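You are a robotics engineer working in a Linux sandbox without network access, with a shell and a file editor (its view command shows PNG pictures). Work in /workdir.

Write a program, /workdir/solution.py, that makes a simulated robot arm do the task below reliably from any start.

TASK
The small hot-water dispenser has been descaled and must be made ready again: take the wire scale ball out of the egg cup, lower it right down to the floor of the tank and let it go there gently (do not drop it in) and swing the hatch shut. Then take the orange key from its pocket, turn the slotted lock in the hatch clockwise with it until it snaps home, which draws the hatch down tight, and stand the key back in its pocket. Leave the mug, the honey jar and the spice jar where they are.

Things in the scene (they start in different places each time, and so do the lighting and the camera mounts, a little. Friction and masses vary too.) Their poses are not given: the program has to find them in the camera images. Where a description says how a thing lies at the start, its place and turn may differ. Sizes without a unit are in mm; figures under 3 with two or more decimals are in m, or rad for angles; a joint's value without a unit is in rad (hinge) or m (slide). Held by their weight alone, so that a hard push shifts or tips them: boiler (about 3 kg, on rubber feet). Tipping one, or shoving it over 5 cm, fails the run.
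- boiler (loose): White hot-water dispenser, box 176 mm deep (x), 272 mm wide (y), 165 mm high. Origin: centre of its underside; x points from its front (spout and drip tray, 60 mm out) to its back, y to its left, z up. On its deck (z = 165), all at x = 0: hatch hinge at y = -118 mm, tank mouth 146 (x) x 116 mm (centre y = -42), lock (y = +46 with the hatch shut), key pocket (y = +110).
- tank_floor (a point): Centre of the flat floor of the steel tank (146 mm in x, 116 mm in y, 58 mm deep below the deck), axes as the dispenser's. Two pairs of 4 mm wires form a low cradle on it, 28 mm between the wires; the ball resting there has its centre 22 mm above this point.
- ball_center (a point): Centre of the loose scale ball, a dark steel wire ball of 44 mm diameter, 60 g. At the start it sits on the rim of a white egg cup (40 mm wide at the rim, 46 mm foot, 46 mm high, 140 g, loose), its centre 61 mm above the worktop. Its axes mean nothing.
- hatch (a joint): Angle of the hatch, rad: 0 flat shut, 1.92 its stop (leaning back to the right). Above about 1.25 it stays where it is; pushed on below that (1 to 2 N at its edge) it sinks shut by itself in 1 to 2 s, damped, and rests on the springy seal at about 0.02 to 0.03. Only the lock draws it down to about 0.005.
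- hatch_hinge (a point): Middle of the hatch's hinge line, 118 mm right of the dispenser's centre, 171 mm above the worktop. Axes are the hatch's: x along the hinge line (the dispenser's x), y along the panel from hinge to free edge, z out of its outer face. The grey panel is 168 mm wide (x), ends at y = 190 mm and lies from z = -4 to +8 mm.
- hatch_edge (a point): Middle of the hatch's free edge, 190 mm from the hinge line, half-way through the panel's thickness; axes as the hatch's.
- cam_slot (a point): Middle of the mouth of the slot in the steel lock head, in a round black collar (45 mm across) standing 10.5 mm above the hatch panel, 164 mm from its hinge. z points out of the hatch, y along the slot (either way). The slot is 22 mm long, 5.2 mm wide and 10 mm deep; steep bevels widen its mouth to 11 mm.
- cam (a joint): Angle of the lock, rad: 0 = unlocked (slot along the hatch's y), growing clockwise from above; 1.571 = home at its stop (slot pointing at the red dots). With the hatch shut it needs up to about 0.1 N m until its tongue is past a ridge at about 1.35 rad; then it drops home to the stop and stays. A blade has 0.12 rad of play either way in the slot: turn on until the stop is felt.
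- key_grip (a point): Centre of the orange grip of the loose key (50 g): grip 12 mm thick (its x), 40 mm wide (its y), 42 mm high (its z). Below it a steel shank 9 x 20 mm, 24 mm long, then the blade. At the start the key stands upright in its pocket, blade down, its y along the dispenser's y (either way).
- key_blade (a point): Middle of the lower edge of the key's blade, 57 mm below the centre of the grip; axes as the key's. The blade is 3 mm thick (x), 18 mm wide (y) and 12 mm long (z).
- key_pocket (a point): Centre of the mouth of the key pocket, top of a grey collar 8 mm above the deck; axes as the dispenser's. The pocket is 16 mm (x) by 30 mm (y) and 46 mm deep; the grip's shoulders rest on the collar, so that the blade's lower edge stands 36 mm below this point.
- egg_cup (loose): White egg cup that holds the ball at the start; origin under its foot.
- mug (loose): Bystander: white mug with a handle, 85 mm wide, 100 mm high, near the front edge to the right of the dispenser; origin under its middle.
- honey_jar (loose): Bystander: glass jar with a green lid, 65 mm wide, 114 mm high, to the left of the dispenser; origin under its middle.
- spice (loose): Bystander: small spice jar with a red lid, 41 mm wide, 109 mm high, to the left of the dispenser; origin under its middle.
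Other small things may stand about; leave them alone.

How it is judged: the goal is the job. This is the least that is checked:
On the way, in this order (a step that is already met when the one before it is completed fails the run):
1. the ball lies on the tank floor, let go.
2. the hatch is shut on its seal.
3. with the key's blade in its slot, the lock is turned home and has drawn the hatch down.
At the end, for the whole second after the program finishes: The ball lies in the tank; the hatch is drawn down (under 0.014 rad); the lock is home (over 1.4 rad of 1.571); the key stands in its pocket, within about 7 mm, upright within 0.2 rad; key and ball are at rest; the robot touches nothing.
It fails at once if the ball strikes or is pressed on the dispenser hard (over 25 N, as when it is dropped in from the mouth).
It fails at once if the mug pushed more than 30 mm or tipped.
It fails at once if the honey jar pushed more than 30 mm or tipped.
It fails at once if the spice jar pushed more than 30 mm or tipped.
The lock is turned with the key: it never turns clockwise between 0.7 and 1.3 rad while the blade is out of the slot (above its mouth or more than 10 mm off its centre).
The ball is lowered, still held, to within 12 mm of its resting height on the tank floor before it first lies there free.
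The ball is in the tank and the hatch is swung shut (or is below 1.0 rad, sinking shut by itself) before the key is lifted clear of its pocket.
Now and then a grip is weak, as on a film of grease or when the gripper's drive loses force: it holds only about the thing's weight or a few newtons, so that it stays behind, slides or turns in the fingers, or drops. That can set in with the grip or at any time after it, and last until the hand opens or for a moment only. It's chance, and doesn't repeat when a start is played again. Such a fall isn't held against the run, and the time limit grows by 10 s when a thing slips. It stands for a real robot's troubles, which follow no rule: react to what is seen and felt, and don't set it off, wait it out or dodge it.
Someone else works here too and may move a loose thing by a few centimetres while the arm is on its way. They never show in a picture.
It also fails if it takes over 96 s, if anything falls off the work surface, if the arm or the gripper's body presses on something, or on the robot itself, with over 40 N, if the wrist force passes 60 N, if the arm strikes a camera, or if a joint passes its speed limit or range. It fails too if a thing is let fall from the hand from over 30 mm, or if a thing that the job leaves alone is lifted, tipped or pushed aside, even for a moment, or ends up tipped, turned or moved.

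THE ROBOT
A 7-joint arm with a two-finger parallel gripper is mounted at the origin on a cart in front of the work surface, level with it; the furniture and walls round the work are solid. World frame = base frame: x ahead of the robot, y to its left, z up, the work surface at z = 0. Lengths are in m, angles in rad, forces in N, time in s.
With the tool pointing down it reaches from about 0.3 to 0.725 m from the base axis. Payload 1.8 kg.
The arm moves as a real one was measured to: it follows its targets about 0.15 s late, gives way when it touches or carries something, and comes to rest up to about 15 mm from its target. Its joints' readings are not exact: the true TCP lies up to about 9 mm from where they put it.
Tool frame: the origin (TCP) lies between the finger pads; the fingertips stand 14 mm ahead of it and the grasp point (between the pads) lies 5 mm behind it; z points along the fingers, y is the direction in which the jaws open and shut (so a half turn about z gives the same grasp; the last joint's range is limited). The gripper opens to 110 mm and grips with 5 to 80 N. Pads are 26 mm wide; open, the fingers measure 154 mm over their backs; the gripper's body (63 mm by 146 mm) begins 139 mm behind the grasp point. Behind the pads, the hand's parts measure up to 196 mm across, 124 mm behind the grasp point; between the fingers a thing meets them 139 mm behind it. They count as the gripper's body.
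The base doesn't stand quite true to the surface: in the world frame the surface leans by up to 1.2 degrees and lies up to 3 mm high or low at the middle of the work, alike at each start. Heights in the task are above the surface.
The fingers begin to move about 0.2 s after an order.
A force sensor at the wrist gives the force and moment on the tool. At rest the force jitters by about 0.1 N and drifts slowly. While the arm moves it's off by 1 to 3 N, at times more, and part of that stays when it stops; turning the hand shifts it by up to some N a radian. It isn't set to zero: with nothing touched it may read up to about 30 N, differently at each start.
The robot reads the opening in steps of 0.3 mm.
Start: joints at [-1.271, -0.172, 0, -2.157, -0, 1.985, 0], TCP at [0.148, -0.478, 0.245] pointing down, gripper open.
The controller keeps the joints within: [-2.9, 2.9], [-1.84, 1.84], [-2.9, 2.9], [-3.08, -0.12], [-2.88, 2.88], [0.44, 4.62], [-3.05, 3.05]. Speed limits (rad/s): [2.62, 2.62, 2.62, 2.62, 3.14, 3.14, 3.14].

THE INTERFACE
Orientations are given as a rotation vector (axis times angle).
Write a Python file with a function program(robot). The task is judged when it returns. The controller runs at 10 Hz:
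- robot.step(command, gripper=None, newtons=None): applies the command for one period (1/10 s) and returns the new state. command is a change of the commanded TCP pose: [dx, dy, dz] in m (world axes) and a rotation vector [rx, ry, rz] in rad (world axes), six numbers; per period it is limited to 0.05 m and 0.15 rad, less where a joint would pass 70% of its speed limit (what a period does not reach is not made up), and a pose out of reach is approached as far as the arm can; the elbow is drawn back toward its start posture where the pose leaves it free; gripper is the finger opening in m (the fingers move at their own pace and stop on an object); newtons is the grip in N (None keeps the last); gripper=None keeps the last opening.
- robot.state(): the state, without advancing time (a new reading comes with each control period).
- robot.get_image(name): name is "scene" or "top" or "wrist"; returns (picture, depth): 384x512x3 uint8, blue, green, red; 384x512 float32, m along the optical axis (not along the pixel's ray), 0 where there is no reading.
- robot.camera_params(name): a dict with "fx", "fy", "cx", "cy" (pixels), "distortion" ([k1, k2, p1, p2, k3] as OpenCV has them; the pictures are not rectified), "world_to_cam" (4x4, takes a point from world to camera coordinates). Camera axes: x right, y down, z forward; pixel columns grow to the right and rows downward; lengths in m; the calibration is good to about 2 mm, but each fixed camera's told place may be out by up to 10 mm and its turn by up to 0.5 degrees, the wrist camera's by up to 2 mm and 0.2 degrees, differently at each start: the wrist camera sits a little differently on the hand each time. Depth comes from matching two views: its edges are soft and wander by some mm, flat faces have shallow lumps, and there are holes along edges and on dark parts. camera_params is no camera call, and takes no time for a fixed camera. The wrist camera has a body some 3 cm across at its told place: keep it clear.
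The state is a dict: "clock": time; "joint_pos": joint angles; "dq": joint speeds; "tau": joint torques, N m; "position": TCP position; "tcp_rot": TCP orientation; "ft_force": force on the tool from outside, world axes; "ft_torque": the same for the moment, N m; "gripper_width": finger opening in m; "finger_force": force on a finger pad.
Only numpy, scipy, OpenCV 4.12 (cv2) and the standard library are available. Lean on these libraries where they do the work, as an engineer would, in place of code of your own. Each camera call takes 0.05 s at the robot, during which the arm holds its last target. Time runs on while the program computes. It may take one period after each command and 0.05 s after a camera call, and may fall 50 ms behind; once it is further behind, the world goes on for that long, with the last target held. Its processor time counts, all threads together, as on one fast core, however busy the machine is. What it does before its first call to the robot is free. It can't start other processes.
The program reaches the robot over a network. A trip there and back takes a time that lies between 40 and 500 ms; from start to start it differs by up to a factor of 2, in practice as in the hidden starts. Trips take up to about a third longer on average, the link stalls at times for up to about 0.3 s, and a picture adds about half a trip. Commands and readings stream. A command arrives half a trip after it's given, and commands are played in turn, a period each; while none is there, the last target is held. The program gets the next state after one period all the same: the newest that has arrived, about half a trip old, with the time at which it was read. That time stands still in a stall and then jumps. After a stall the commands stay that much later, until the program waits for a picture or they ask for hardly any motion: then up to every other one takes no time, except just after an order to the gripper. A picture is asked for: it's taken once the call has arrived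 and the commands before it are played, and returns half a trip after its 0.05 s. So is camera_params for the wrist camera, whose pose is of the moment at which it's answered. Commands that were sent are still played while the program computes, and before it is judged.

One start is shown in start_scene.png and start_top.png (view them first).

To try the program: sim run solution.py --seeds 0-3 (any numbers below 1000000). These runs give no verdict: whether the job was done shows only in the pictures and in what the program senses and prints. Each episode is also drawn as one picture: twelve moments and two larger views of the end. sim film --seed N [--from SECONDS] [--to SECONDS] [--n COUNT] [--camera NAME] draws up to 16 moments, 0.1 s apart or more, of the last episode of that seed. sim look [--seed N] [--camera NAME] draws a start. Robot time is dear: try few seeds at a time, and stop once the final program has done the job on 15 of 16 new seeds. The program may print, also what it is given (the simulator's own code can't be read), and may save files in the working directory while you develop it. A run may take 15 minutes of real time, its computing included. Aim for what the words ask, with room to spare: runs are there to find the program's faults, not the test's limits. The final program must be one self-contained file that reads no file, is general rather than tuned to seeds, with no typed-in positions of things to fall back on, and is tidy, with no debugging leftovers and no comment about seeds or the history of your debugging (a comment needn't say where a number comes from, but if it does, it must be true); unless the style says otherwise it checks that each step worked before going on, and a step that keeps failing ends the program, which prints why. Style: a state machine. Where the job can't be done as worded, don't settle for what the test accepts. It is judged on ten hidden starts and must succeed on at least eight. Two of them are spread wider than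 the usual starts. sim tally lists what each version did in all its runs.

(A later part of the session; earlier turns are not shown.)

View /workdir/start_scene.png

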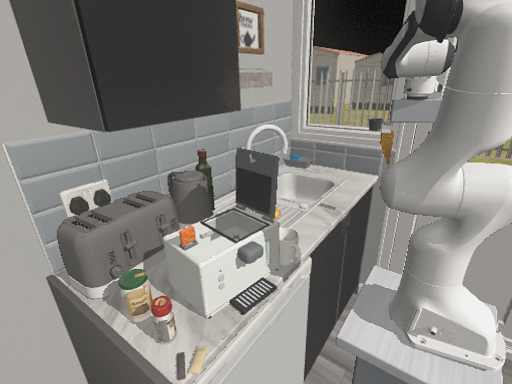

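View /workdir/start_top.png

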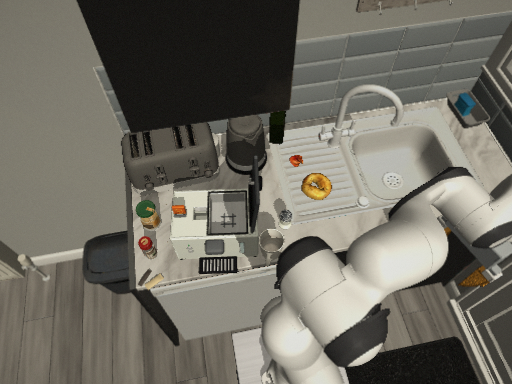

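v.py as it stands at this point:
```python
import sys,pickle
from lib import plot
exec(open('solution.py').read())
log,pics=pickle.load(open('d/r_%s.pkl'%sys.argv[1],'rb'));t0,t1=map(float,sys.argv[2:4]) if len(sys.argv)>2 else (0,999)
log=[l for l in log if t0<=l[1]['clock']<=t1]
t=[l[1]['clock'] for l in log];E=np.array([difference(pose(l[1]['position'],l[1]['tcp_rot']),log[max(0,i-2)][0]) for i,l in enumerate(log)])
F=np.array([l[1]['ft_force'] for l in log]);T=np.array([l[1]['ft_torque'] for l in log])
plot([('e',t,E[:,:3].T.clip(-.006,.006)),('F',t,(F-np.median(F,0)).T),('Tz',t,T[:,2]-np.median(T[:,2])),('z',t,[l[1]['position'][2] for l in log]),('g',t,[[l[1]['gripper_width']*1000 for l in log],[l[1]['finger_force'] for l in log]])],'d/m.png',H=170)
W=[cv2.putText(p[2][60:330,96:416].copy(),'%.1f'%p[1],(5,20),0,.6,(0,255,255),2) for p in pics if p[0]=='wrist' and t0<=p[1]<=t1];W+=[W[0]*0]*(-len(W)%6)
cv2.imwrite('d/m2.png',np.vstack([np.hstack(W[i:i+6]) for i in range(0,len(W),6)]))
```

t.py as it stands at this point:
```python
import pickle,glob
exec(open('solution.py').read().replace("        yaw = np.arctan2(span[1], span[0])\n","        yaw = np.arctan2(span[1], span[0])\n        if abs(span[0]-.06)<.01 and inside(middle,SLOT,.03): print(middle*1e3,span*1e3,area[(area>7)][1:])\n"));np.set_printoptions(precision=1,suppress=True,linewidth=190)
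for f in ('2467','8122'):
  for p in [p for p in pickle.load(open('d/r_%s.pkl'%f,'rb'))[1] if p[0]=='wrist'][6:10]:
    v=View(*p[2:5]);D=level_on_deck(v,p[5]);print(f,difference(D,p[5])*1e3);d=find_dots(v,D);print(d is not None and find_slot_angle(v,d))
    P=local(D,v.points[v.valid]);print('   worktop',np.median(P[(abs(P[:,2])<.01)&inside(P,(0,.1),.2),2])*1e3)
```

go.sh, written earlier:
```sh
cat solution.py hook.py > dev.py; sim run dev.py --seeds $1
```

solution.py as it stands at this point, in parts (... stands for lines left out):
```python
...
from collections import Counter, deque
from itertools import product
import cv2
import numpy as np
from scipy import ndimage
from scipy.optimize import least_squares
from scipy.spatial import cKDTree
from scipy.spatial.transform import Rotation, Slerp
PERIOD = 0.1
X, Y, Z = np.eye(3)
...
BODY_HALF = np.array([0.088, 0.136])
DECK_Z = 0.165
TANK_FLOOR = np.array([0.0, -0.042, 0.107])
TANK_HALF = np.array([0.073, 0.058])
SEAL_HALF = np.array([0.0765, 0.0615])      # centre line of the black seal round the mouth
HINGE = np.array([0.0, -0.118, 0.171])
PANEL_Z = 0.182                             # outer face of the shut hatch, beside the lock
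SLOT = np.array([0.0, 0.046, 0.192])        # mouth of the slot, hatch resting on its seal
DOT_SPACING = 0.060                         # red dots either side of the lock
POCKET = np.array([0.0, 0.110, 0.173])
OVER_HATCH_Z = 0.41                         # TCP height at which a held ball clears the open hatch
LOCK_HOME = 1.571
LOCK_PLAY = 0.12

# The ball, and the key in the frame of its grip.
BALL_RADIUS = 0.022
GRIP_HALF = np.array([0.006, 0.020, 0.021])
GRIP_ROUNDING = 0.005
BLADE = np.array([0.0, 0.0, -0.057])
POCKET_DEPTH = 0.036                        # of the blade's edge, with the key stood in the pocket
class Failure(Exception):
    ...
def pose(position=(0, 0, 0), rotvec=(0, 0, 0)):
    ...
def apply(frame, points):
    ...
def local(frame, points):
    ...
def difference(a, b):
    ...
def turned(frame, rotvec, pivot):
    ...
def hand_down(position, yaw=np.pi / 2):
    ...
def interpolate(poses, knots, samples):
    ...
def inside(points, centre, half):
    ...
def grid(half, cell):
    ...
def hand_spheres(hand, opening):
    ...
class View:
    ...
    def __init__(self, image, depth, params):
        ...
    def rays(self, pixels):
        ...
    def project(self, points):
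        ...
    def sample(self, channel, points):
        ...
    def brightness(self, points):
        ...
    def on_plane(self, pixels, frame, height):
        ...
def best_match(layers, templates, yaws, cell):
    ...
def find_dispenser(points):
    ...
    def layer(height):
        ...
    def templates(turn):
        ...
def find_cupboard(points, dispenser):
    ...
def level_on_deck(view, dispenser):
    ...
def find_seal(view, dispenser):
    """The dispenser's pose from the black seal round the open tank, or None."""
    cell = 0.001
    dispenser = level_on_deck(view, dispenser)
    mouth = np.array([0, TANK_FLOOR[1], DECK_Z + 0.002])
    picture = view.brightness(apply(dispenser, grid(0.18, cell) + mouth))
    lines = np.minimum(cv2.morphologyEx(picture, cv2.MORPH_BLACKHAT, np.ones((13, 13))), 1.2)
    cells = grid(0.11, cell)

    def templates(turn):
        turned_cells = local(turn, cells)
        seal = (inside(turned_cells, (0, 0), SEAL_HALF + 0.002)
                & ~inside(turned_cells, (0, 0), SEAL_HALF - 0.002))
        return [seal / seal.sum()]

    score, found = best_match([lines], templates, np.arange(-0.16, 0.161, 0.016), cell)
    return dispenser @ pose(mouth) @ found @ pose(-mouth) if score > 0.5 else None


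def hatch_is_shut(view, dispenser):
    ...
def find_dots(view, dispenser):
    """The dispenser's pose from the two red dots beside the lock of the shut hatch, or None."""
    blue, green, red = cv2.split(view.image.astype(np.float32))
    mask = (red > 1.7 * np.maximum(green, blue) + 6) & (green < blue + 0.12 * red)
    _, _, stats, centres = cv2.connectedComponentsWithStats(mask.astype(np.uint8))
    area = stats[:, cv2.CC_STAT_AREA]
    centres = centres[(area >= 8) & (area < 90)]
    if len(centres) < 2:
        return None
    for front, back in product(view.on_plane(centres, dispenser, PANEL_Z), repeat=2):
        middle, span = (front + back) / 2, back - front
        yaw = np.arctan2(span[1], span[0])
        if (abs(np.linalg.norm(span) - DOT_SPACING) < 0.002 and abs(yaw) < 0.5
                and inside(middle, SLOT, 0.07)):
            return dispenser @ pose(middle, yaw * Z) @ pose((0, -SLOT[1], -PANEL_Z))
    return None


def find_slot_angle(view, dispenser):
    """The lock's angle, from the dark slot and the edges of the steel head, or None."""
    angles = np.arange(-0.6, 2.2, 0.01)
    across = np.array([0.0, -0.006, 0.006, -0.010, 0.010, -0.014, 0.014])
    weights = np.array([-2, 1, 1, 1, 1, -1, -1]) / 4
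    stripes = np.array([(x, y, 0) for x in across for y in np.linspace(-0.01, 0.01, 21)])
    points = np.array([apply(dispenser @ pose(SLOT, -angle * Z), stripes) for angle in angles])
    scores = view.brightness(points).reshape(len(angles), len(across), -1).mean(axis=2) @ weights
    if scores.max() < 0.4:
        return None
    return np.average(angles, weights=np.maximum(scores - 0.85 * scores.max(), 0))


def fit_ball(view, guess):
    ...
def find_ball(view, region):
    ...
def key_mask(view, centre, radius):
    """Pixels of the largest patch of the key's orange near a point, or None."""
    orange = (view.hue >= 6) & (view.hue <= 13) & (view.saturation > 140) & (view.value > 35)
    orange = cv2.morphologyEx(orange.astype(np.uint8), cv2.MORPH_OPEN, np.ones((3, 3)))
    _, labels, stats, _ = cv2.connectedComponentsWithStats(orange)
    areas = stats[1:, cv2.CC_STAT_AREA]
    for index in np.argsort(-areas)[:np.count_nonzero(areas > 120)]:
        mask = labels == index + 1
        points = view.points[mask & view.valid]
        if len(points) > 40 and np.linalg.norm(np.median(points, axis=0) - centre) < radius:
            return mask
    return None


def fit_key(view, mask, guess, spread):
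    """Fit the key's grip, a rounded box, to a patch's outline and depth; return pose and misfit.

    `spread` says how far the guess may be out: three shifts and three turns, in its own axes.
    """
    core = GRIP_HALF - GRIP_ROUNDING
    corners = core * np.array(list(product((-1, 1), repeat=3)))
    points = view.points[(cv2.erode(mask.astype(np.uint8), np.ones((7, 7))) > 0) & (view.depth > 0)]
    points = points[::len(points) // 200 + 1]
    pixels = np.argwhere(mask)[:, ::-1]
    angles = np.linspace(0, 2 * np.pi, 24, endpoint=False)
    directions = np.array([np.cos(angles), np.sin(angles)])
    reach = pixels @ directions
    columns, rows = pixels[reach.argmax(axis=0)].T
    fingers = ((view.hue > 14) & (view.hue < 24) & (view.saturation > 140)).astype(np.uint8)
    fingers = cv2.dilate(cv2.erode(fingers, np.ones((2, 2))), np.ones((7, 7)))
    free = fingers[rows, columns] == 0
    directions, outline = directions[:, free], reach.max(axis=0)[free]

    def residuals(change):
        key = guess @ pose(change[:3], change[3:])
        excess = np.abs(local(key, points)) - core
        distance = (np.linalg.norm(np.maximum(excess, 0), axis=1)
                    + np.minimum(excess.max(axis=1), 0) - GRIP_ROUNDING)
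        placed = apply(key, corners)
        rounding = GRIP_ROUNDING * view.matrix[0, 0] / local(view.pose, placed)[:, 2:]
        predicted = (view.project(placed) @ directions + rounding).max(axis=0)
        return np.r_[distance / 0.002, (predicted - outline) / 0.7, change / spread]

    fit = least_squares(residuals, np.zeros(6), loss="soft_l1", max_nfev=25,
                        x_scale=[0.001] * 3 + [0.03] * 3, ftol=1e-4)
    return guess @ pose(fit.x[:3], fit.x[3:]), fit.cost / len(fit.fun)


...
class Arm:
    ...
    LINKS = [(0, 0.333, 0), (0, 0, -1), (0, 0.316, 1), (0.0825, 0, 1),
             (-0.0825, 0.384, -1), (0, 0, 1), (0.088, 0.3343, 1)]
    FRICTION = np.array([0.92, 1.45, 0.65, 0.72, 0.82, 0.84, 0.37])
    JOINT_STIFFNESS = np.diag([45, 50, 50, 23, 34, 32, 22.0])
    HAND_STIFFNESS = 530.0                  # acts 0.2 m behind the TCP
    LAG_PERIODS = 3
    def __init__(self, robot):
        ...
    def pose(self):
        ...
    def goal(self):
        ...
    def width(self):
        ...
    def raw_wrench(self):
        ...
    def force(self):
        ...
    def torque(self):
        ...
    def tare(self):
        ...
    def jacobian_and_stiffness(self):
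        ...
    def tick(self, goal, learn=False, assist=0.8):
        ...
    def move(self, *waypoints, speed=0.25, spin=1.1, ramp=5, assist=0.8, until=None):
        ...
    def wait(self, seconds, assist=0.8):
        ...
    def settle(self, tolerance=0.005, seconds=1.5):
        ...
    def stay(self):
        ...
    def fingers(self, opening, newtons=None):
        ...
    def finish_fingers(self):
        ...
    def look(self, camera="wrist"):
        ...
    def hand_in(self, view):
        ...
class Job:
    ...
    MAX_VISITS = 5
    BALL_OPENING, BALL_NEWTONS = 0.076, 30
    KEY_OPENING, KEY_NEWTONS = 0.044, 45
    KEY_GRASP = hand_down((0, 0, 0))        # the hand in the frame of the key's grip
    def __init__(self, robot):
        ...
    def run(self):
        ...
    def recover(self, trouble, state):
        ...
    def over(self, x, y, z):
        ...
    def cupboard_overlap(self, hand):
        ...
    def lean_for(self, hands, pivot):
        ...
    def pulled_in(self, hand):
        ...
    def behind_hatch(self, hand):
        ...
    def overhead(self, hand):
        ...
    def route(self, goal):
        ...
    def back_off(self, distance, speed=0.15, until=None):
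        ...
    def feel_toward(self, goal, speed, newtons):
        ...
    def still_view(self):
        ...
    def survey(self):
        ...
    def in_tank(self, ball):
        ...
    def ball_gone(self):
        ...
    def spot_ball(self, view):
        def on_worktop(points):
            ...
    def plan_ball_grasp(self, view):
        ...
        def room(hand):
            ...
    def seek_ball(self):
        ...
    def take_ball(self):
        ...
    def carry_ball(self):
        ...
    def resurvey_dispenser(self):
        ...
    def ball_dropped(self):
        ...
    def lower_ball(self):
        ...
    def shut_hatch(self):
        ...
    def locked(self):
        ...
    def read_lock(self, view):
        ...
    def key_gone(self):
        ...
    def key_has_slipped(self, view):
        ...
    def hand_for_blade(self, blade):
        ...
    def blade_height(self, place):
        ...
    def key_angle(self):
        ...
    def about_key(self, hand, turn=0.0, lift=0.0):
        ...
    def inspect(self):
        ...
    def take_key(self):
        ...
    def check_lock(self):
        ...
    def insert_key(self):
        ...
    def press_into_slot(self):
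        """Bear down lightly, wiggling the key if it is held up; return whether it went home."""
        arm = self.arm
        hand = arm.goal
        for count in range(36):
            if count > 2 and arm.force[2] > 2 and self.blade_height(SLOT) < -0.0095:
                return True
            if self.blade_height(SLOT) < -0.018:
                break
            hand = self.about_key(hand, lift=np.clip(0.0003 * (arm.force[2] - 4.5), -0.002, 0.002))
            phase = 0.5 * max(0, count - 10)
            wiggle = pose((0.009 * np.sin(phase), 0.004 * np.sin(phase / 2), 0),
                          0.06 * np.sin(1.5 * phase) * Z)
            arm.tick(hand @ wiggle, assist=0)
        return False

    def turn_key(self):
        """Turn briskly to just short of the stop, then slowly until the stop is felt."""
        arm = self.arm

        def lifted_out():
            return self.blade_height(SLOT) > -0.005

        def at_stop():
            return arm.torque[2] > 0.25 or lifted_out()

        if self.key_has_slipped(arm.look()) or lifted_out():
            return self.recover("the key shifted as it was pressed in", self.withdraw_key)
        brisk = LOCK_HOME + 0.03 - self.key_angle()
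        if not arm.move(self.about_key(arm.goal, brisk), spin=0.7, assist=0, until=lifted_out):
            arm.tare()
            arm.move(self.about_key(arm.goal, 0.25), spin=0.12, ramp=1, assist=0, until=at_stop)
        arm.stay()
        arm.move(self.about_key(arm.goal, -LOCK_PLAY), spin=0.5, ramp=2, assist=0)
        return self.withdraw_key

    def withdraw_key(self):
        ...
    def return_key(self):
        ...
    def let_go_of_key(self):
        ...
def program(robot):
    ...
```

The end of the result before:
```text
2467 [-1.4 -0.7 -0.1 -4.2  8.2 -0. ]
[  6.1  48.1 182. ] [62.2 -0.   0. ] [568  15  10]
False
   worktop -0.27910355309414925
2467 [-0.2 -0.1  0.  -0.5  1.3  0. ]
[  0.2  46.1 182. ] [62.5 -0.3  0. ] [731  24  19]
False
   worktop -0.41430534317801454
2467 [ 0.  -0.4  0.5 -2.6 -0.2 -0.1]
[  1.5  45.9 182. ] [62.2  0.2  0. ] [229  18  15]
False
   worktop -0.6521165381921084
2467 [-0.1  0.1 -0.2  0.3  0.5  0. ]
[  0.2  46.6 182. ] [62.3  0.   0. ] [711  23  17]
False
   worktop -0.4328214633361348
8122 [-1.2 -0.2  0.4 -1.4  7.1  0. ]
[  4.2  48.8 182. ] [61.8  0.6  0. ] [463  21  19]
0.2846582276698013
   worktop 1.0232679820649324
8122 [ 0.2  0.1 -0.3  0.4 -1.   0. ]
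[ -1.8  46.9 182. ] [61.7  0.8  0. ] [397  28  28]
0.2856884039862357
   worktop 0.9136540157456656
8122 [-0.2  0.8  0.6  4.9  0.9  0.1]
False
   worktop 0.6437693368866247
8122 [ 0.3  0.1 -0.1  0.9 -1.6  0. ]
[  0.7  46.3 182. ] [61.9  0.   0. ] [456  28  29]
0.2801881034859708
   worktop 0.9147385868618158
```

```bash
cd /workdir; cat > ed.py <<'E'
class F:
    def __enter__(s): s.t=open('solution.py').read(); return s
    def r(s,a,b): assert s.t.count(a)==1,(s.t.count(a),a); s.t=s.t.replace(a,b)
    def between(s,a,b,new): i=s.t.index(a); j=s.t.index(b,i); s.t=s.t[:i]+new+s.t[j:]
    def __exit__(s,e,*a):
        if e is None: open('solution.py','w').write(s.t)
E
python3 - <<'E'
from ed import F
with F() as f:
    f.r("DOT_SPACING = 0.060","DOT_SPACING = 0.062")
    f.between("    blue, green, red = cv2.split","    for front, back in",'''    blue, green, red = cv2.split(cv2.GaussianBlur(view.image.astype(np.float32), (0, 0), 0.7))
    redness = (red - green - 2 * np.abs(green - blue) / 3) / (red + 10)
    _, labels, stats, _ = cv2.connectedComponentsWithStats((redness > 0.17).astype(np.uint8))
    area = stats[:, cv2.CC_STAT_AREA]
    spots = np.flatnonzero((area >= 8) & (area < 110))
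    if len(spots) < 2:
        return None
    centres = np.array(ndimage.center_of_mass(redness - 0.17, labels, spots))[:, ::-1]
''')
    f.r("DOT_SPACING) < 0.002","DOT_SPACING) < 0.003")
    f.r("if scores.max() < 0.4:","if scores.max() < 0.3:")
    f.r("pose(-mouth) if score > 0.5","pose(-mouth) if score > 0.4")
    f.r('''    orange = (view.hue >= 6) & (view.hue <= 13) & (view.saturation > 140) & (view.value > 35)
''','''    yellowest = np.where(view.value > 232, 16, 13)      # overexposed orange shifts toward yellow
    orange = (view.hue >= 6) & (view.hue <= yellowest) & (view.saturation > 120) & (view.value > 35)
''')
    f.r("(view.hue < 24) & (view.saturation > 140)","(view.hue < 24) & (view.saturation > 120)")
    f.r("self.about_key(arm.goal, brisk), spin","self.about_key(arm.goal, brisk, -0.004), spin")
    f.r("LOCK_HOME + 0.03 -","LOCK_HOME + 0.07 -")
E
sh go.sh 1,14,20,23,13,28
```

```text
seed 1: ran (56.53 s, 0.62 s of it while the program computed)
  peaks (forces smoothed over 0.04 s; joint_speed as a share of its limit): {'wrist_N': 5.41, 'joint_speed': 0.37}
  printed:
    d/r_2467.pkl
      0.0 s  survey
      0.3 s  seek_ball
          room 0.025 [ 418.1 -182.8   56. ] yaw 1.4 [   0.   -0. -100.] D [485. 215. 200.] [622.9 460.8]
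      3.7 s  take_ball
     10.4 s  carry_ball
     14.9 s  lower_ball
     21.9 s  shut_hatch
     27.1 s  inspect
          lock 0.15 [ 0.4  0.1  0.  -0.5 -0.4 -5. ]
     28.8 s  take_key
          inhand [-1.   1.5  1.8 18. ]
     33.2 s  check_lock
          lock 0.16 [-0.4  1.1  0.2  2.1 -1.5 -0.1]
          inhand [-1.1  2.   1.7 22.3]
     35.2 s  insert_key
          press -9.4 -> -9.6 in 0.3s [-0.3 -0.3  2.7]
     38.0 s  turn_key
          inhand [-1.2  1.4  1.8 16.7]
     43.2 s  withdraw_key
          inhand [-1.1  1.6  1.8 13.6]
     44.3 s  check_lock
          lock 1.58 [-0.6  0.2 -0.  -1.9  0.5  3.3]
          inhand [-1.2  1.8  1.8 20.9]
     47.1 s  return_key
          inhand [-1.1  1.4  1.8 21.2]
     51.9 s  let_go_of_key
     53.4 s  inspect
          lock 1.58 [ 0.4  0.1 -0.  -0.1  0.2  1.8]
    Done: the ball is in the tank, the hatch is locked and the key is in its pocket.
seed 14: ran (68.01 s, 0.58 s of it while the program computed)
  peaks (forces smoothed over 0.04 s; joint_speed as a share of its limit): {'wrist_N': 7.56, 'joint_speed': 0.38}
  printed:
    d/r_10213.pkl
      0.0 s  survey
      0.4 s  seek_ball
          room 0.023 [552.8 -89.5  55.9] yaw 1.1 [  0.   33.3 -94.3] D [530. 140. 160.] [620.4 465.8]
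      4.1 s  take_ball
     11.6 s  carry_ball
     15.7 s  lower_ball
          lean 0.06
     22.5 s  shut_hatch
     27.7 s  inspect
          lock 0.28 [  0.5  -1.4   0.3   2.1  -0.2 -11.4]
     29.4 s  take_key
          inhand [  0.5   2.4 -19.6 -14.7]
             the key did not come with the hand
     34.9 s  let_go_of_key
     36.4 s  inspect
          lock 0.27 [ 0.1  0.1 -0.  -1.9 -0.2 -1.6]
     38.5 s  take_key
          inhand [0.7 1.6 1.4 1.2]
     43.4 s  check_lock
          lock 0.27 [-0.6  0.8 -0.6  0.8  1.3  2.6]
          inhand [1.  1.6 1.4 9. ]
     45.5 s  insert_key
          lean 0.10
          press -8.6 -> -9.7 in 1.5s [ 0.  -0.8  3.9]
     49.9 s  turn_key
          inhand [ 0.6  1.5  1.5 -6.6]
     55.0 s  withdraw_key
          inhand [  0.5   1.3   1.3 -11.2]
     56.1 s  check_lock
          lock 1.58 [-0.2  0.8  0.5 -0.1  0.2 -0.3]
          inhand [ 1.1  1.8  1.4 -9.1]
     59.1 s  return_key
          inhand [  0.8   1.5   1.5 -28.6]
     63.6 s  let_go_of_key
     65.1 s  inspect
          lock 1.57 [ 0.7 -0.7 -0.2 -1.  -1.2 -6.1]
    Done: the ball is in the tank, the hatch is locked and the key is in its pocket.
seed 20: ran (57.92 s, 0.58 s of it while the program computed)
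  peaks (forces smoothed over 0.04 s; joint_speed as a share of its limit): {'wrist_N': 5.43, 'joint_speed': 0.36}
  printed:
    d/r_17659.pkl
      0.0 s  survey
      0.3 s  seek_ball
          room 0.025 [ 455.3 -239.8   56.3] yaw 1.4 [   0.   -0. -100.] D [480. 160. -40.] [618.5 472.1]
      3.8 s  take_ball
     10.4 s  carry_ball
     15.0 s  lower_ball
     22.2 s  shut_hatch
     27.5 s  inspect
          lock 0.17 [-1.9 -0.8 -0.4  5.5 -0.3  6.4]
     29.3 s  take_key
          inhand [ 0.4 -0.1  1.8 18. ]
     33.8 s  check_lock
          lock 0.16 [-0.1  0.3  0.   0.5 -0.5 -1.3]
          inhand [ 0.4  0.1  1.7 17.8]
     35.9 s  insert_key
          press -9.4 -> -9.6 in 0.3s [-0.4 -0.   2.4]
     38.9 s  turn_key
          inhand [ 0.6 -0.2  1.8 -0.7]
     44.1 s  withdraw_key
          inhand [  0.5   0.1   1.9 -14.5]
     45.2 s  check_lock
          lock 1.55 [-0.4  1.   0.1 -1.2 -1.   7.9]
          inhand [ 0.3  0.   1.8 18.3]
     48.2 s  return_key
          inhand [ 0.2 -0.   1.8 -1.5]
     53.5 s  let_go_of_key
     55.0 s  inspect
          lock 1.57 [ 0.6 -0.8 -0.4  0.9  2.2 -8.2]
    Done: the ball is in the tank, the hatch is locked and the key is in its pocket.
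seed 23: ran (57.89 s, 0.52 s of it while the program computed)
  peaks (forces smoothed over 0.04 s; joint_speed as a share of its limit): {'wrist_N': 6.04, 'joint_speed': 0.37}
  printed:
    d/r_21670.pkl
      0.0 s  survey
      0.4 s  seek_ball
          room 0.025 [ 454.3 -153.8   57.9] yaw 1.4 [   0.   -0. -100.] D [500. 195. 160.] [619.6 466.1]
      3.9 s  take_ball
     10.9 s  carry_ball
     15.3 s  lower_ball
     22.0 s  shut_hatch
     27.3 s  inspect
          lock 0.17 [-0.3 -0.5 -0.   2.1 -0.3  2.8]
     29.1 s  take_key
          inhand [ 0.6  1.1  1.5 34.8]
     34.4 s  check_lock
          lock 0.16 [-0.7  1.1 -0.2  2.4 -0.1  0.5]
          inhand [ 0.6  1.4  1.4 44.8]
     36.5 s  insert_key
          press -9.4 -> -9.8 in 0.3s [-0.8  0.5  2.6]
     39.7 s  turn_key
          inhand [ 0.6  1.2  1.5 15.1]
     44.6 s  withdraw_key
          inhand [ 0.2  1.   1.5 12.1]
     45.8 s  check_lock
          lock 1.59 [-0.1  0.1  0.4 -0.2  0.2  1.7]
          inhand [ 0.6  1.4  1.4 38. ]
     48.6 s  return_key
          inhand [ 0.6  1.3  1.5 28.1]
     52.9 s  let_go_of_key
     54.4 s  inspect
          lock 1.59 [ 0.6 -0.7 -0.1 -0.8  0.1 -1.4]
    Done: the ball is in the tank, the hatch is locked and the key is in its pocket.
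seed 13: ran (57.32 s, 0.46 s of it while the program computed)
  peaks (forces smoothed over 0.04 s; joint_speed as a share of its limit): {'wrist_N': 10.25, 'joint_speed': 0.39}
  printed:
    d/r_3727.pkl
      0.0 s  survey
      0.3 s  seek_ball
          room 0.025 [ 453.2 -218.8   55.3] yaw 1.4 [   0.   -0. -100.] D [550. 180. -80.] [621.8 472.3]
      3.9 s  take_ball
     10.5 s  carry_ball
     15.1 s  lower_ball
          lean 0.05
     21.3 s  shut_hatch
     27.0 s  inspect
          lock 0.23 [-1.3  0.2 -0.3 -1.6 -0.6  4.1]
     28.4 s  take_key
          lean 0.12
          inhand [ 1.4  1.4  1.9 -0.5]
     32.9 s  check_lock
          lock 0.22 [-0.1  0.5  0.3  2.9 -0.1  1.3]
          inhand [ 1.5  1.6  1.8 -1. ]
     35.0 s  insert_key
          lean 0.15
          press -8.7 -> -9.7 in 1.5s [-1.2 -0.9  4.1]
     39.3 s  turn_key
          inhand [  1.5   1.4   1.9 -20.6]
     44.5 s  withdraw_key
          inhand [  1.5   1.3   1.8 -19.1]
     45.6 s  check_lock
          lock 1.59 [-0.3  0.1 -0.1 -0.   0.7  0.5]
          inhand [  1.4   1.5   1.7 -12.2]
     48.5 s  return_key
          lean 0.11
          inhand [  1.4   1.6   1.6 -11.6]
     53.1 s  let_go_of_key
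     54.5 s  inspect
          lock 1.58 [ 0.6  0.2  0.2 -1.6 -1.2 -0.5]
    Done: the ball is in the tank, the hatch is locked and the key is in its pocket.
seed 28: ran (60.87 s, 0.41 s of it while the program computed)
  peaks (forces smoothed over 0.04 s; joint_speed as a share of its limit): {'wrist_N': 8.22, 'joint_speed': 0.39}
  printed:
    d/r_14951.pkl
      0.0 s  survey
      0.4 s  seek_ball
          room 0.025 [ 454.4 -306.    55.8] yaw 1.4 [   0.   -0. -100.] D [ 530.  180. -200.] [621.1 459.7]
      4.2 s  take_ball
     11.2 s  carry_ball
     16.4 s  lower_ball
     23.9 s  shut_hatch
     29.1 s  inspect
          lock 0.20 [-0.9 -0.4 -0.6  0.1 -0.4  0.2]
     30.6 s  take_key
          lean 0.11
          inhand [ -0.5   0.4   2.  -20.3]
     36.1 s  check_lock
          lock 0.18 [-0.2  0.3  0.5  2.1  0.4  3.2]
          inhand [ -0.4   0.4   2.  -10.6]
     38.3 s  insert_key
          lean 0.12
          press -9.3 -> -9.5 in 1.1s [-0.5  0.9  2.8]
     42.3 s  turn_key
          inhand [ -0.7   0.3   2.2 -44.1]
     47.5 s  withdraw_key
          inhand [ -0.4   0.3   2.  -36.4]
     48.7 s  check_lock
          lock 1.57 [-0.4  0.4 -0.1 -0.3  1.7 -1.2]
          inhand [ -0.3   0.5   1.9 -26.8]
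     51.6 s  return_key
          lean 0.10
          inhand [ -0.5   0.5   2.  -35.1]
     56.3 s  let_go_of_key
     57.8 s  inspect
          lock 1.59 [ 0.7 -0.1 -0.  -1.6 -1.8 -1.1]
    Done: the ball is in the tank, the hatch is locked and the key is in its pocket.
seed 1 drawn, picture: /workdir/pics/film_12_1.png
seed 13 drawn, picture: /workdir/pics/film_12_13.png
seed 14 drawn, picture: /workdir/pics/film_12_14.png
seed 20 drawn, picture: /workdir/pics/film_12_20.png
seed 23 drawn, picture: /workdir/pics/film_12_23.png
seed 28 drawn, picture: /workdir/pics/film_12_28.png
6 run
```

```bash
cd /workdir; python3 v.py 3727; sim film --seed 14 --from 4 --to 15 --n 12 --camera scene
```

View /workdir/d/m.png

View /workdir/pics/film_12_13.png

View /workdir/pics/film_12_14.png

```text
picture: /workdir/pics/part_0_14.png
```

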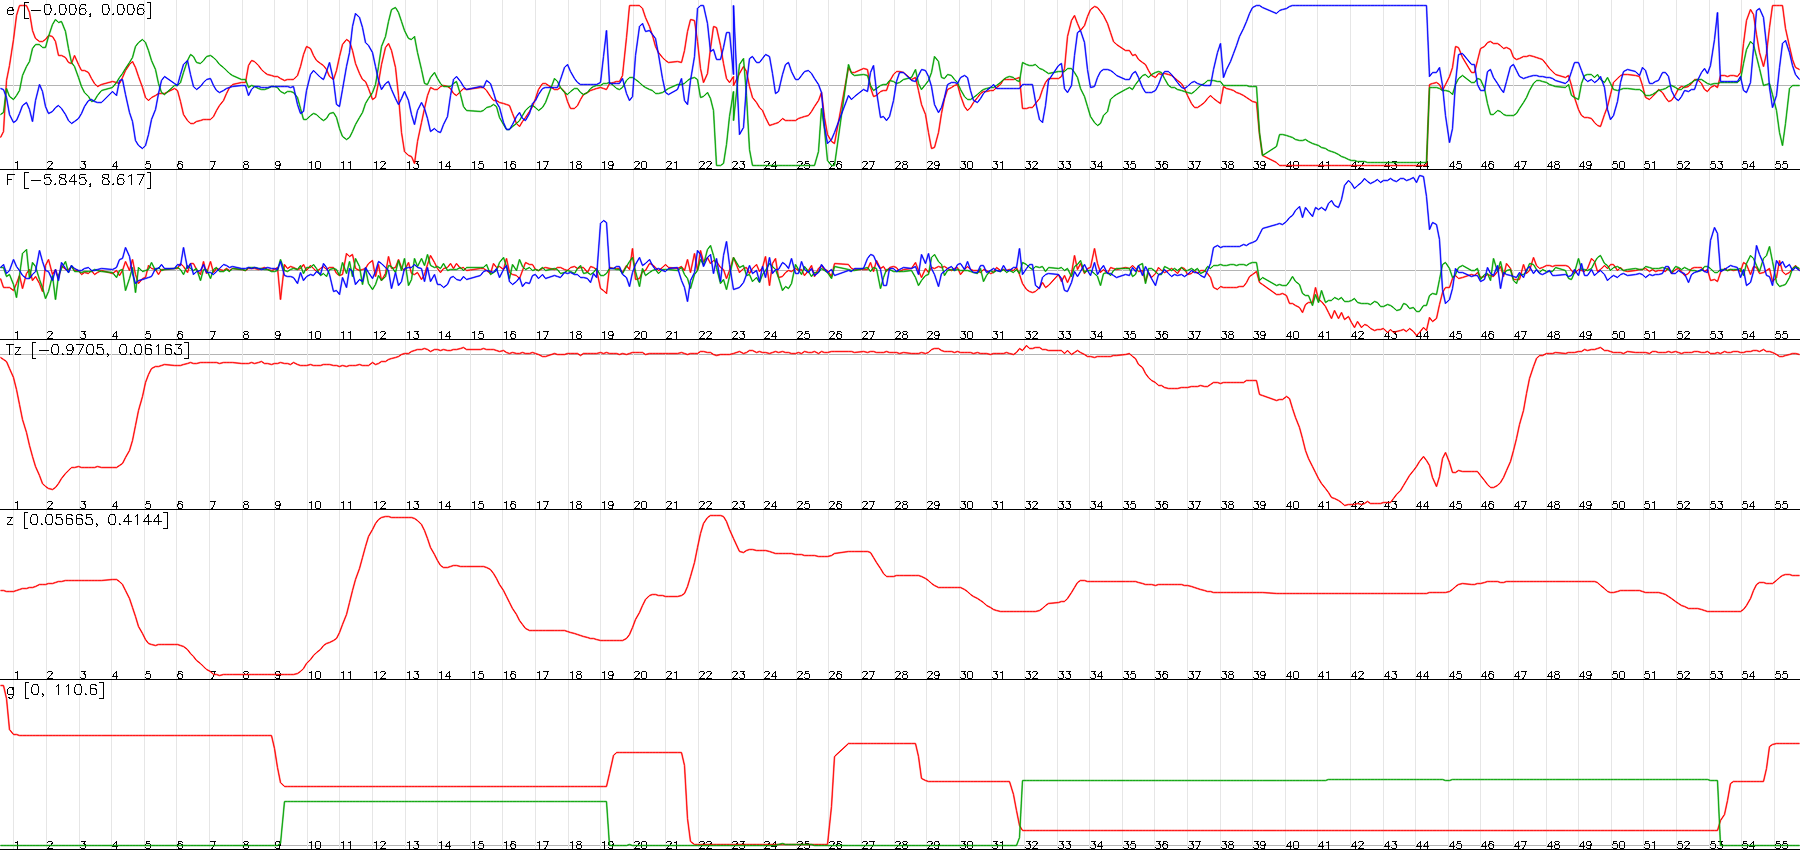

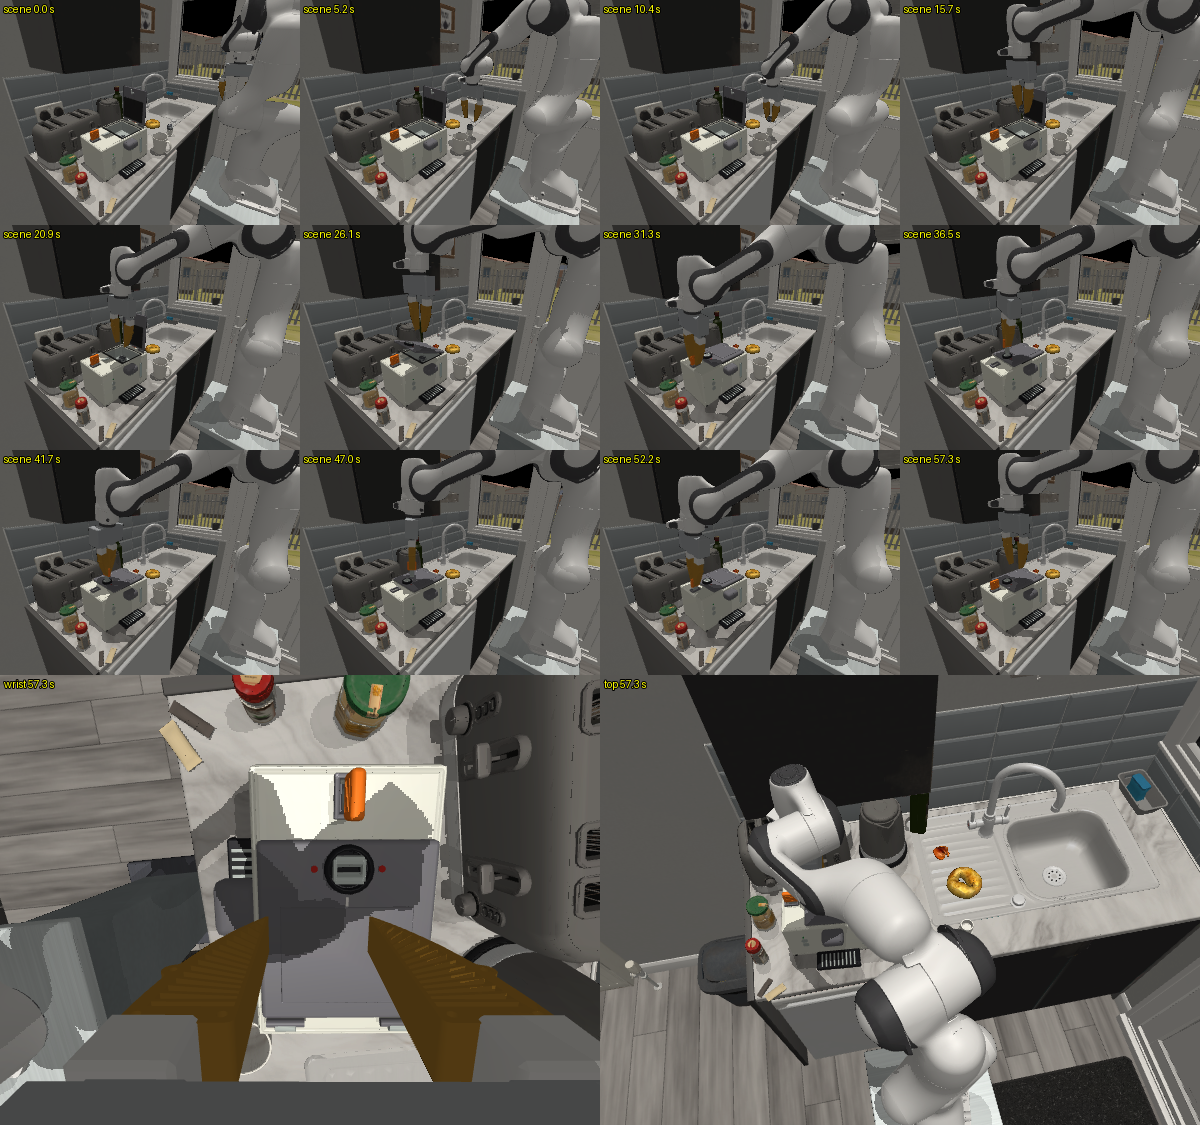

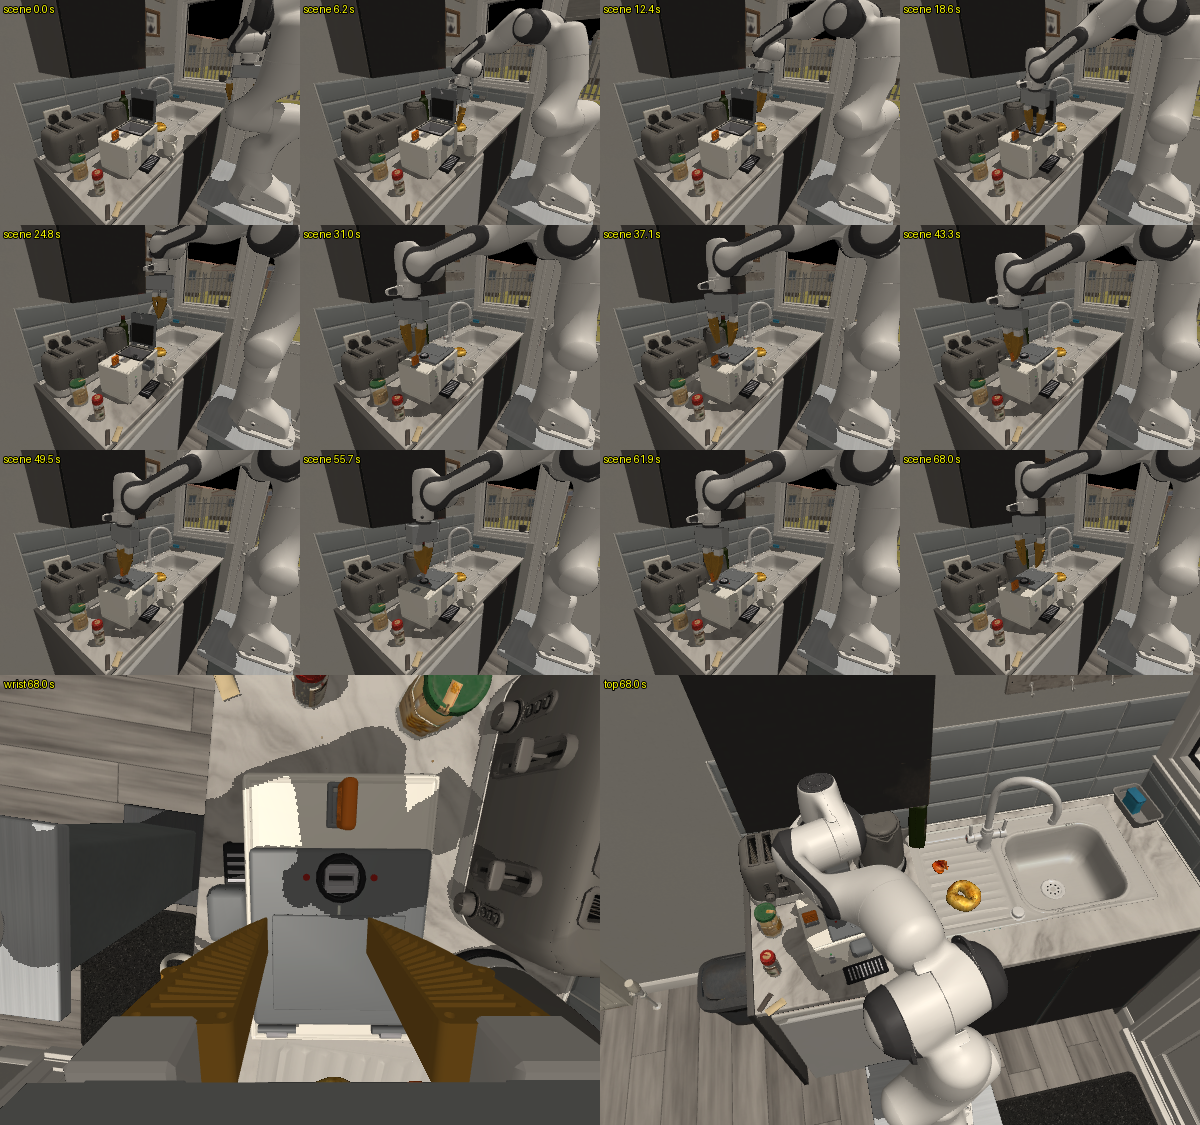

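```bash
cd /workdir; python3 - <<'E'
from ed import F
with F() as f:
    f.r('''self.blade_height(SLOT) < -0.0095:
''','''self.blade_height(SLOT) < -0.0075:
                arm.stay()
''')
    f.r("return arm.torque[2] > 0.25 or","return -arm.torque @ arm.pose[:3, 2] > 0.25 or")
    f.r("self.about_key(arm.goal, 0.25), spin=0.12","self.about_key(arm.goal, 0.22), spin=0.12")
E
cat > t.py <<'E'
import pickle,glob
src=open('solution.py').read()
alt=src.replace("    orange = cv2.morphologyEx(orange.astype(np.uint8), cv2.MORPH_OPEN, np.ones((3, 3)))\n","""    orange = cv2.morphologyEx(orange.astype(np.uint8), cv2.MORPH_OPEN, np.ones((3, 3)))
    chroma = cv2.subtract(view.image[..., 2], view.image[..., 0])
    orange[(chroma < 0.5 * cv2.dilate(chroma, None)) & (cv2.erode(orange, None) == 0)] = 0
""").replace("(view.saturation > 120) & (view.value","(view.saturation > SAT) & (view.value").replace("reach.max(axis=0)[free]","reach.max(axis=0)[free]+OFF")
data=[[p for p in pickle.load(open(f,'rb'))[1] if p[0]=='wrist'][-7:-1] for f in sorted(glob.glob('d/r_*'))]
for s,SAT,OFF in ((src,0,0),(alt,120,0),(alt,90,0),(alt,90,.3),(alt,70,.3)):
  exec(s);np.set_printoptions(precision=1,suppress=True,linewidth=190);out=[]
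  for P in data:
    o=[]
    for p in P:
        v=View(*p[2:5]);H=v.pose@np.linalg.inv(pose((.0781,-.0113,-.2075),(-.1852,-.1857,1.5625)));g=H@np.linalg.inv(Job.KEY_GRASP)
        k,c=fit_key(v,key_mask(v,g[:3,3],.05),g,np.array([.002,.02,.02,.5,.003,.003]));o.append([local(g,apply(k,BLADE))[1]*1e3,difference(np.linalg.inv(g)@k,np.eye(4))[3]*1e3,c*100])
    out.append(o)
  out=np.array(out);print(SAT,OFF,'blade sd %.2f'%out[...,0].std(1).mean(),out[...,1].mean(0),out[...,2].mean())
E
python3 t.py
cat > inj.py <<'E'

_p2=program
def program(robot):
    plan=PLAN[int(abs(robot.state()['ft_force'][0])*1000)];name,visit,delay,width=plan
    st=dict(n=0,t=None,on=False);orig=getattr(Job,name);tk=Arm.tick
    def wrap(j):
        st['n']+=1
        if st['n']==visit: st['t']=j.arm.state['clock']+delay
        return orig(j)
    wrap.__name__=name;setattr(Job,name,wrap)
    def tick(a,g,**k):
        if st['t'] and a.state['clock']>st['t']:
            if not st['on']: a.order=dict(gripper=width);st['on']=True;st['t']+=HOLD;print('      INJECT',a.state['clock'])
            else:
                st['t']=None
                if not a.order: a.order=dict(gripper=a.opening)
        tk(a,g,**k)
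    Arm.tick=tick;_p2(robot)
E
{ cat solution.py hook.py; echo "HOLD=.4;PLAN={8122:('carry_ball',1,.5,.047),2467:('carry_ball',1,3.0,.047),17659:('check_lock',1,.75,.014),21670:('check_lock',2,1.0,.013)}"; cat inj.py; } > devi.py; sim run devi.py --seeds 0,1,20,23
```

```text
0 0 blade sd 0.61 [ 8.2 14.6 -6.  -8.   6.7 -1.3] 4.757527135079057
120 0 blade sd 0.47 [ 3.9  6.5 -6.5 -9.2  0.1 -4. ] 4.2010008087155
90 0 blade sd 0.37 [ 7.   6.7 -0.4 -5.1  2.1  0.3] 4.2201067952109845
90 0.3 blade sd 0.38 [16.4 16.9 10.2  4.5 12.3 11.8] 4.679653673751831
70 0.3 blade sd 0.33 [16.6 16.6 10.3  7.6 14.1 11.9] 4.66817269938628
seed 0: ran (24.5 s, 0.43 s of it while the program computed)
  peaks (forces smoothed over 0.04 s; joint_speed as a share of its limit): {'wrist_N': 4.92, 'joint_speed': 0.41}
  printed:
    d/r_8122.pkl
      0.0 s  survey
      0.3 s  seek_ball
          room 0.025 [ 414.5 -383.    59.1] yaw 1.4 [   0.   -0. -100.] D [ 500.  150. -200.] [622.3 466.9]
      3.7 s  take_ball
     10.2 s  carry_ball
          INJECT 10.8333
     11.6 s  ball_dropped
             the ball slipped out of the fingers
     13.2 s  seek_ball
    Stopped: the ball is nowhere to be seen.
seed 1: ran (52.63 s, 0.53 s of it while the program computed)
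  peaks (forces smoothed over 0.04 s; joint_speed as a share of its limit): {'wrist_N': 4.96, 'joint_speed': 0.37}
  printed:
    d/r_2467.pkl
      0.0 s  survey
      0.3 s  seek_ball
          room 0.025 [ 418.5 -182.8   55.9] yaw 1.4 [   0.   -0. -100.] D [485. 215. 200.] [622.9 460.8]
      3.6 s  take_ball
     10.4 s  carry_ball
          INJECT 13.5
     14.9 s  lower_ball
     15.1 s  ball_dropped
             the ball slipped out of the fingers
     17.0 s  seek_ball
          room -0.008 [468.5 116.6 129.5] yaw 1.7 [   0.    0. -100.] D [506.7 200.7 168. ] [622.9 460.8]
             the ball fell into the tank, out of reach
     18.6 s  shut_hatch
     23.3 s  inspect
          lock 0.15 [ 0.9 -1.   0.1  0.8  2.1 -5.3]
     24.8 s  take_key
          inhand [-1.   1.2  1.4 24.2]
     29.6 s  check_lock
          lock 0.16 [-1.   1.3 -0.1  1.4 -1.2  3.9]
          inhand [-1.2  1.5  1.4 16.6]
     31.6 s  insert_key
          press -9.4 -> -9.5 in 0.3s [-0.4 -0.2  2.6]
     34.8 s  turn_key
          inhand [-1.   1.4  1.5  8. ]
     39.9 s  withdraw_key
          inhand [-1.   1.4  1.4 21.1]
     41.0 s  check_lock
          lock 1.57 [-0.1  0.2 -0.  -1.  -0.2  0.6]
          inhand [-1.2  1.6  1.4 29.2]
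     43.6 s  return_key
          inhand [-1.   1.4  1.5 15.7]
     48.2 s  let_go_of_key
     49.7 s  inspect
          lock 1.59 [-0.2  0.5 -0.1 -0.8  0.5  6.4]
    Done: the ball is in the tank, the hatch is locked and the key is in its pocket.
seed 20: ran (40.8 s, 0.51 s of it while the program computed)
  peaks (forces smoothed over 0.04 s; joint_speed as a share of its limit): {'wrist_N': 5.49, 'joint_speed': 0.29}
  printed:
    d/r_17659.pkl
      0.0 s  survey
      0.3 s  seek_ball
          room 0.025 [ 455.8 -240.1   56.1] yaw 1.4 [   0.   -0. -100.] D [480. 160. -40.] [618.5 472.1]
      3.8 s  take_ball
     10.6 s  carry_ball
     16.0 s  lower_ball
     22.8 s  shut_hatch
     28.0 s  inspect
          lock 0.17 [-1.8  1.2 -0.5  2.3 -0.9  6.2]
     29.8 s  take_key
          inhand [ 0.3 -0.3  1.9  3.1]
     34.4 s  check_lock
          INJECT 35.1583
             the key slipped out of the fingers
     36.4 s  let_go_of_key
     37.9 s  inspect
          lock 0.17 [-0.1 -0.7 -0.6 -2.1  1.5 -0.8]
    Stopped: the key is not in its pocket.
seed 23: ran (57.95 s, 0.47 s of it while the program computed)
  peaks (forces smoothed over 0.04 s; joint_speed as a share of its limit): {'wrist_N': 6.18, 'joint_speed': 0.37}
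  printed:
    d/r_21670.pkl
      0.0 s  survey
      0.4 s  seek_ball
          room 0.025 [ 454.9 -153.7   57.8] yaw 1.4 [   0.   -0. -100.] D [500. 195. 160.] [619.6 466.1]
      3.9 s  take_ball
     10.8 s  carry_ball
     15.3 s  lower_ball
     22.0 s  shut_hatch
     27.3 s  inspect
          lock 0.17 [-0.3 -0.6 -0.1  2.  -1.   2.4]
     29.0 s  take_key
          inhand [ 0.6  1.2  1.5 23.3]
     34.4 s  check_lock
          lock 0.16 [-0.5  1.3 -0.1  2.  -0.9  0.7]
          inhand [ 0.7  1.3  1.5 33.8]
     36.5 s  insert_key
          press -9.7 -> -9.9 in 0.3s [-0.3  0.2  2.8]
     39.9 s  turn_key
          inhand [ 0.7  1.   1.7 10.2]
     44.9 s  withdraw_key
          inhand [0.1 0.8 1.7 5.7]
     46.0 s  check_lock
          INJECT 47.1333
          lock 1.58 [-0.6  0.   0.2 -0.6  1.1  1.8]
          inhand [ -3.7  -3.1  -1.3 164.9]
             the key has shifted in the fingers
     48.9 s  return_key
          inhand [ -3.1  -7.2  -9.8 123.5]
     53.0 s  let_go_of_key
     54.5 s  inspect
          lock 1.58 [ 0.9 -1.  -0.2  1.  -0.8 -2.6]
    Done: the ball is in the tank, the hatch is locked and the key is in its pocket.
seed 0 drawn, picture: /workdir/pics/film_16_0.png
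seed 1 drawn, picture: /workdir/pics/film_16_1.png
seed 20 drawn, picture: /workdir/pics/film_16_20.png
seed 23 drawn, picture: /workdir/pics/film_16_23.png
4 run
```

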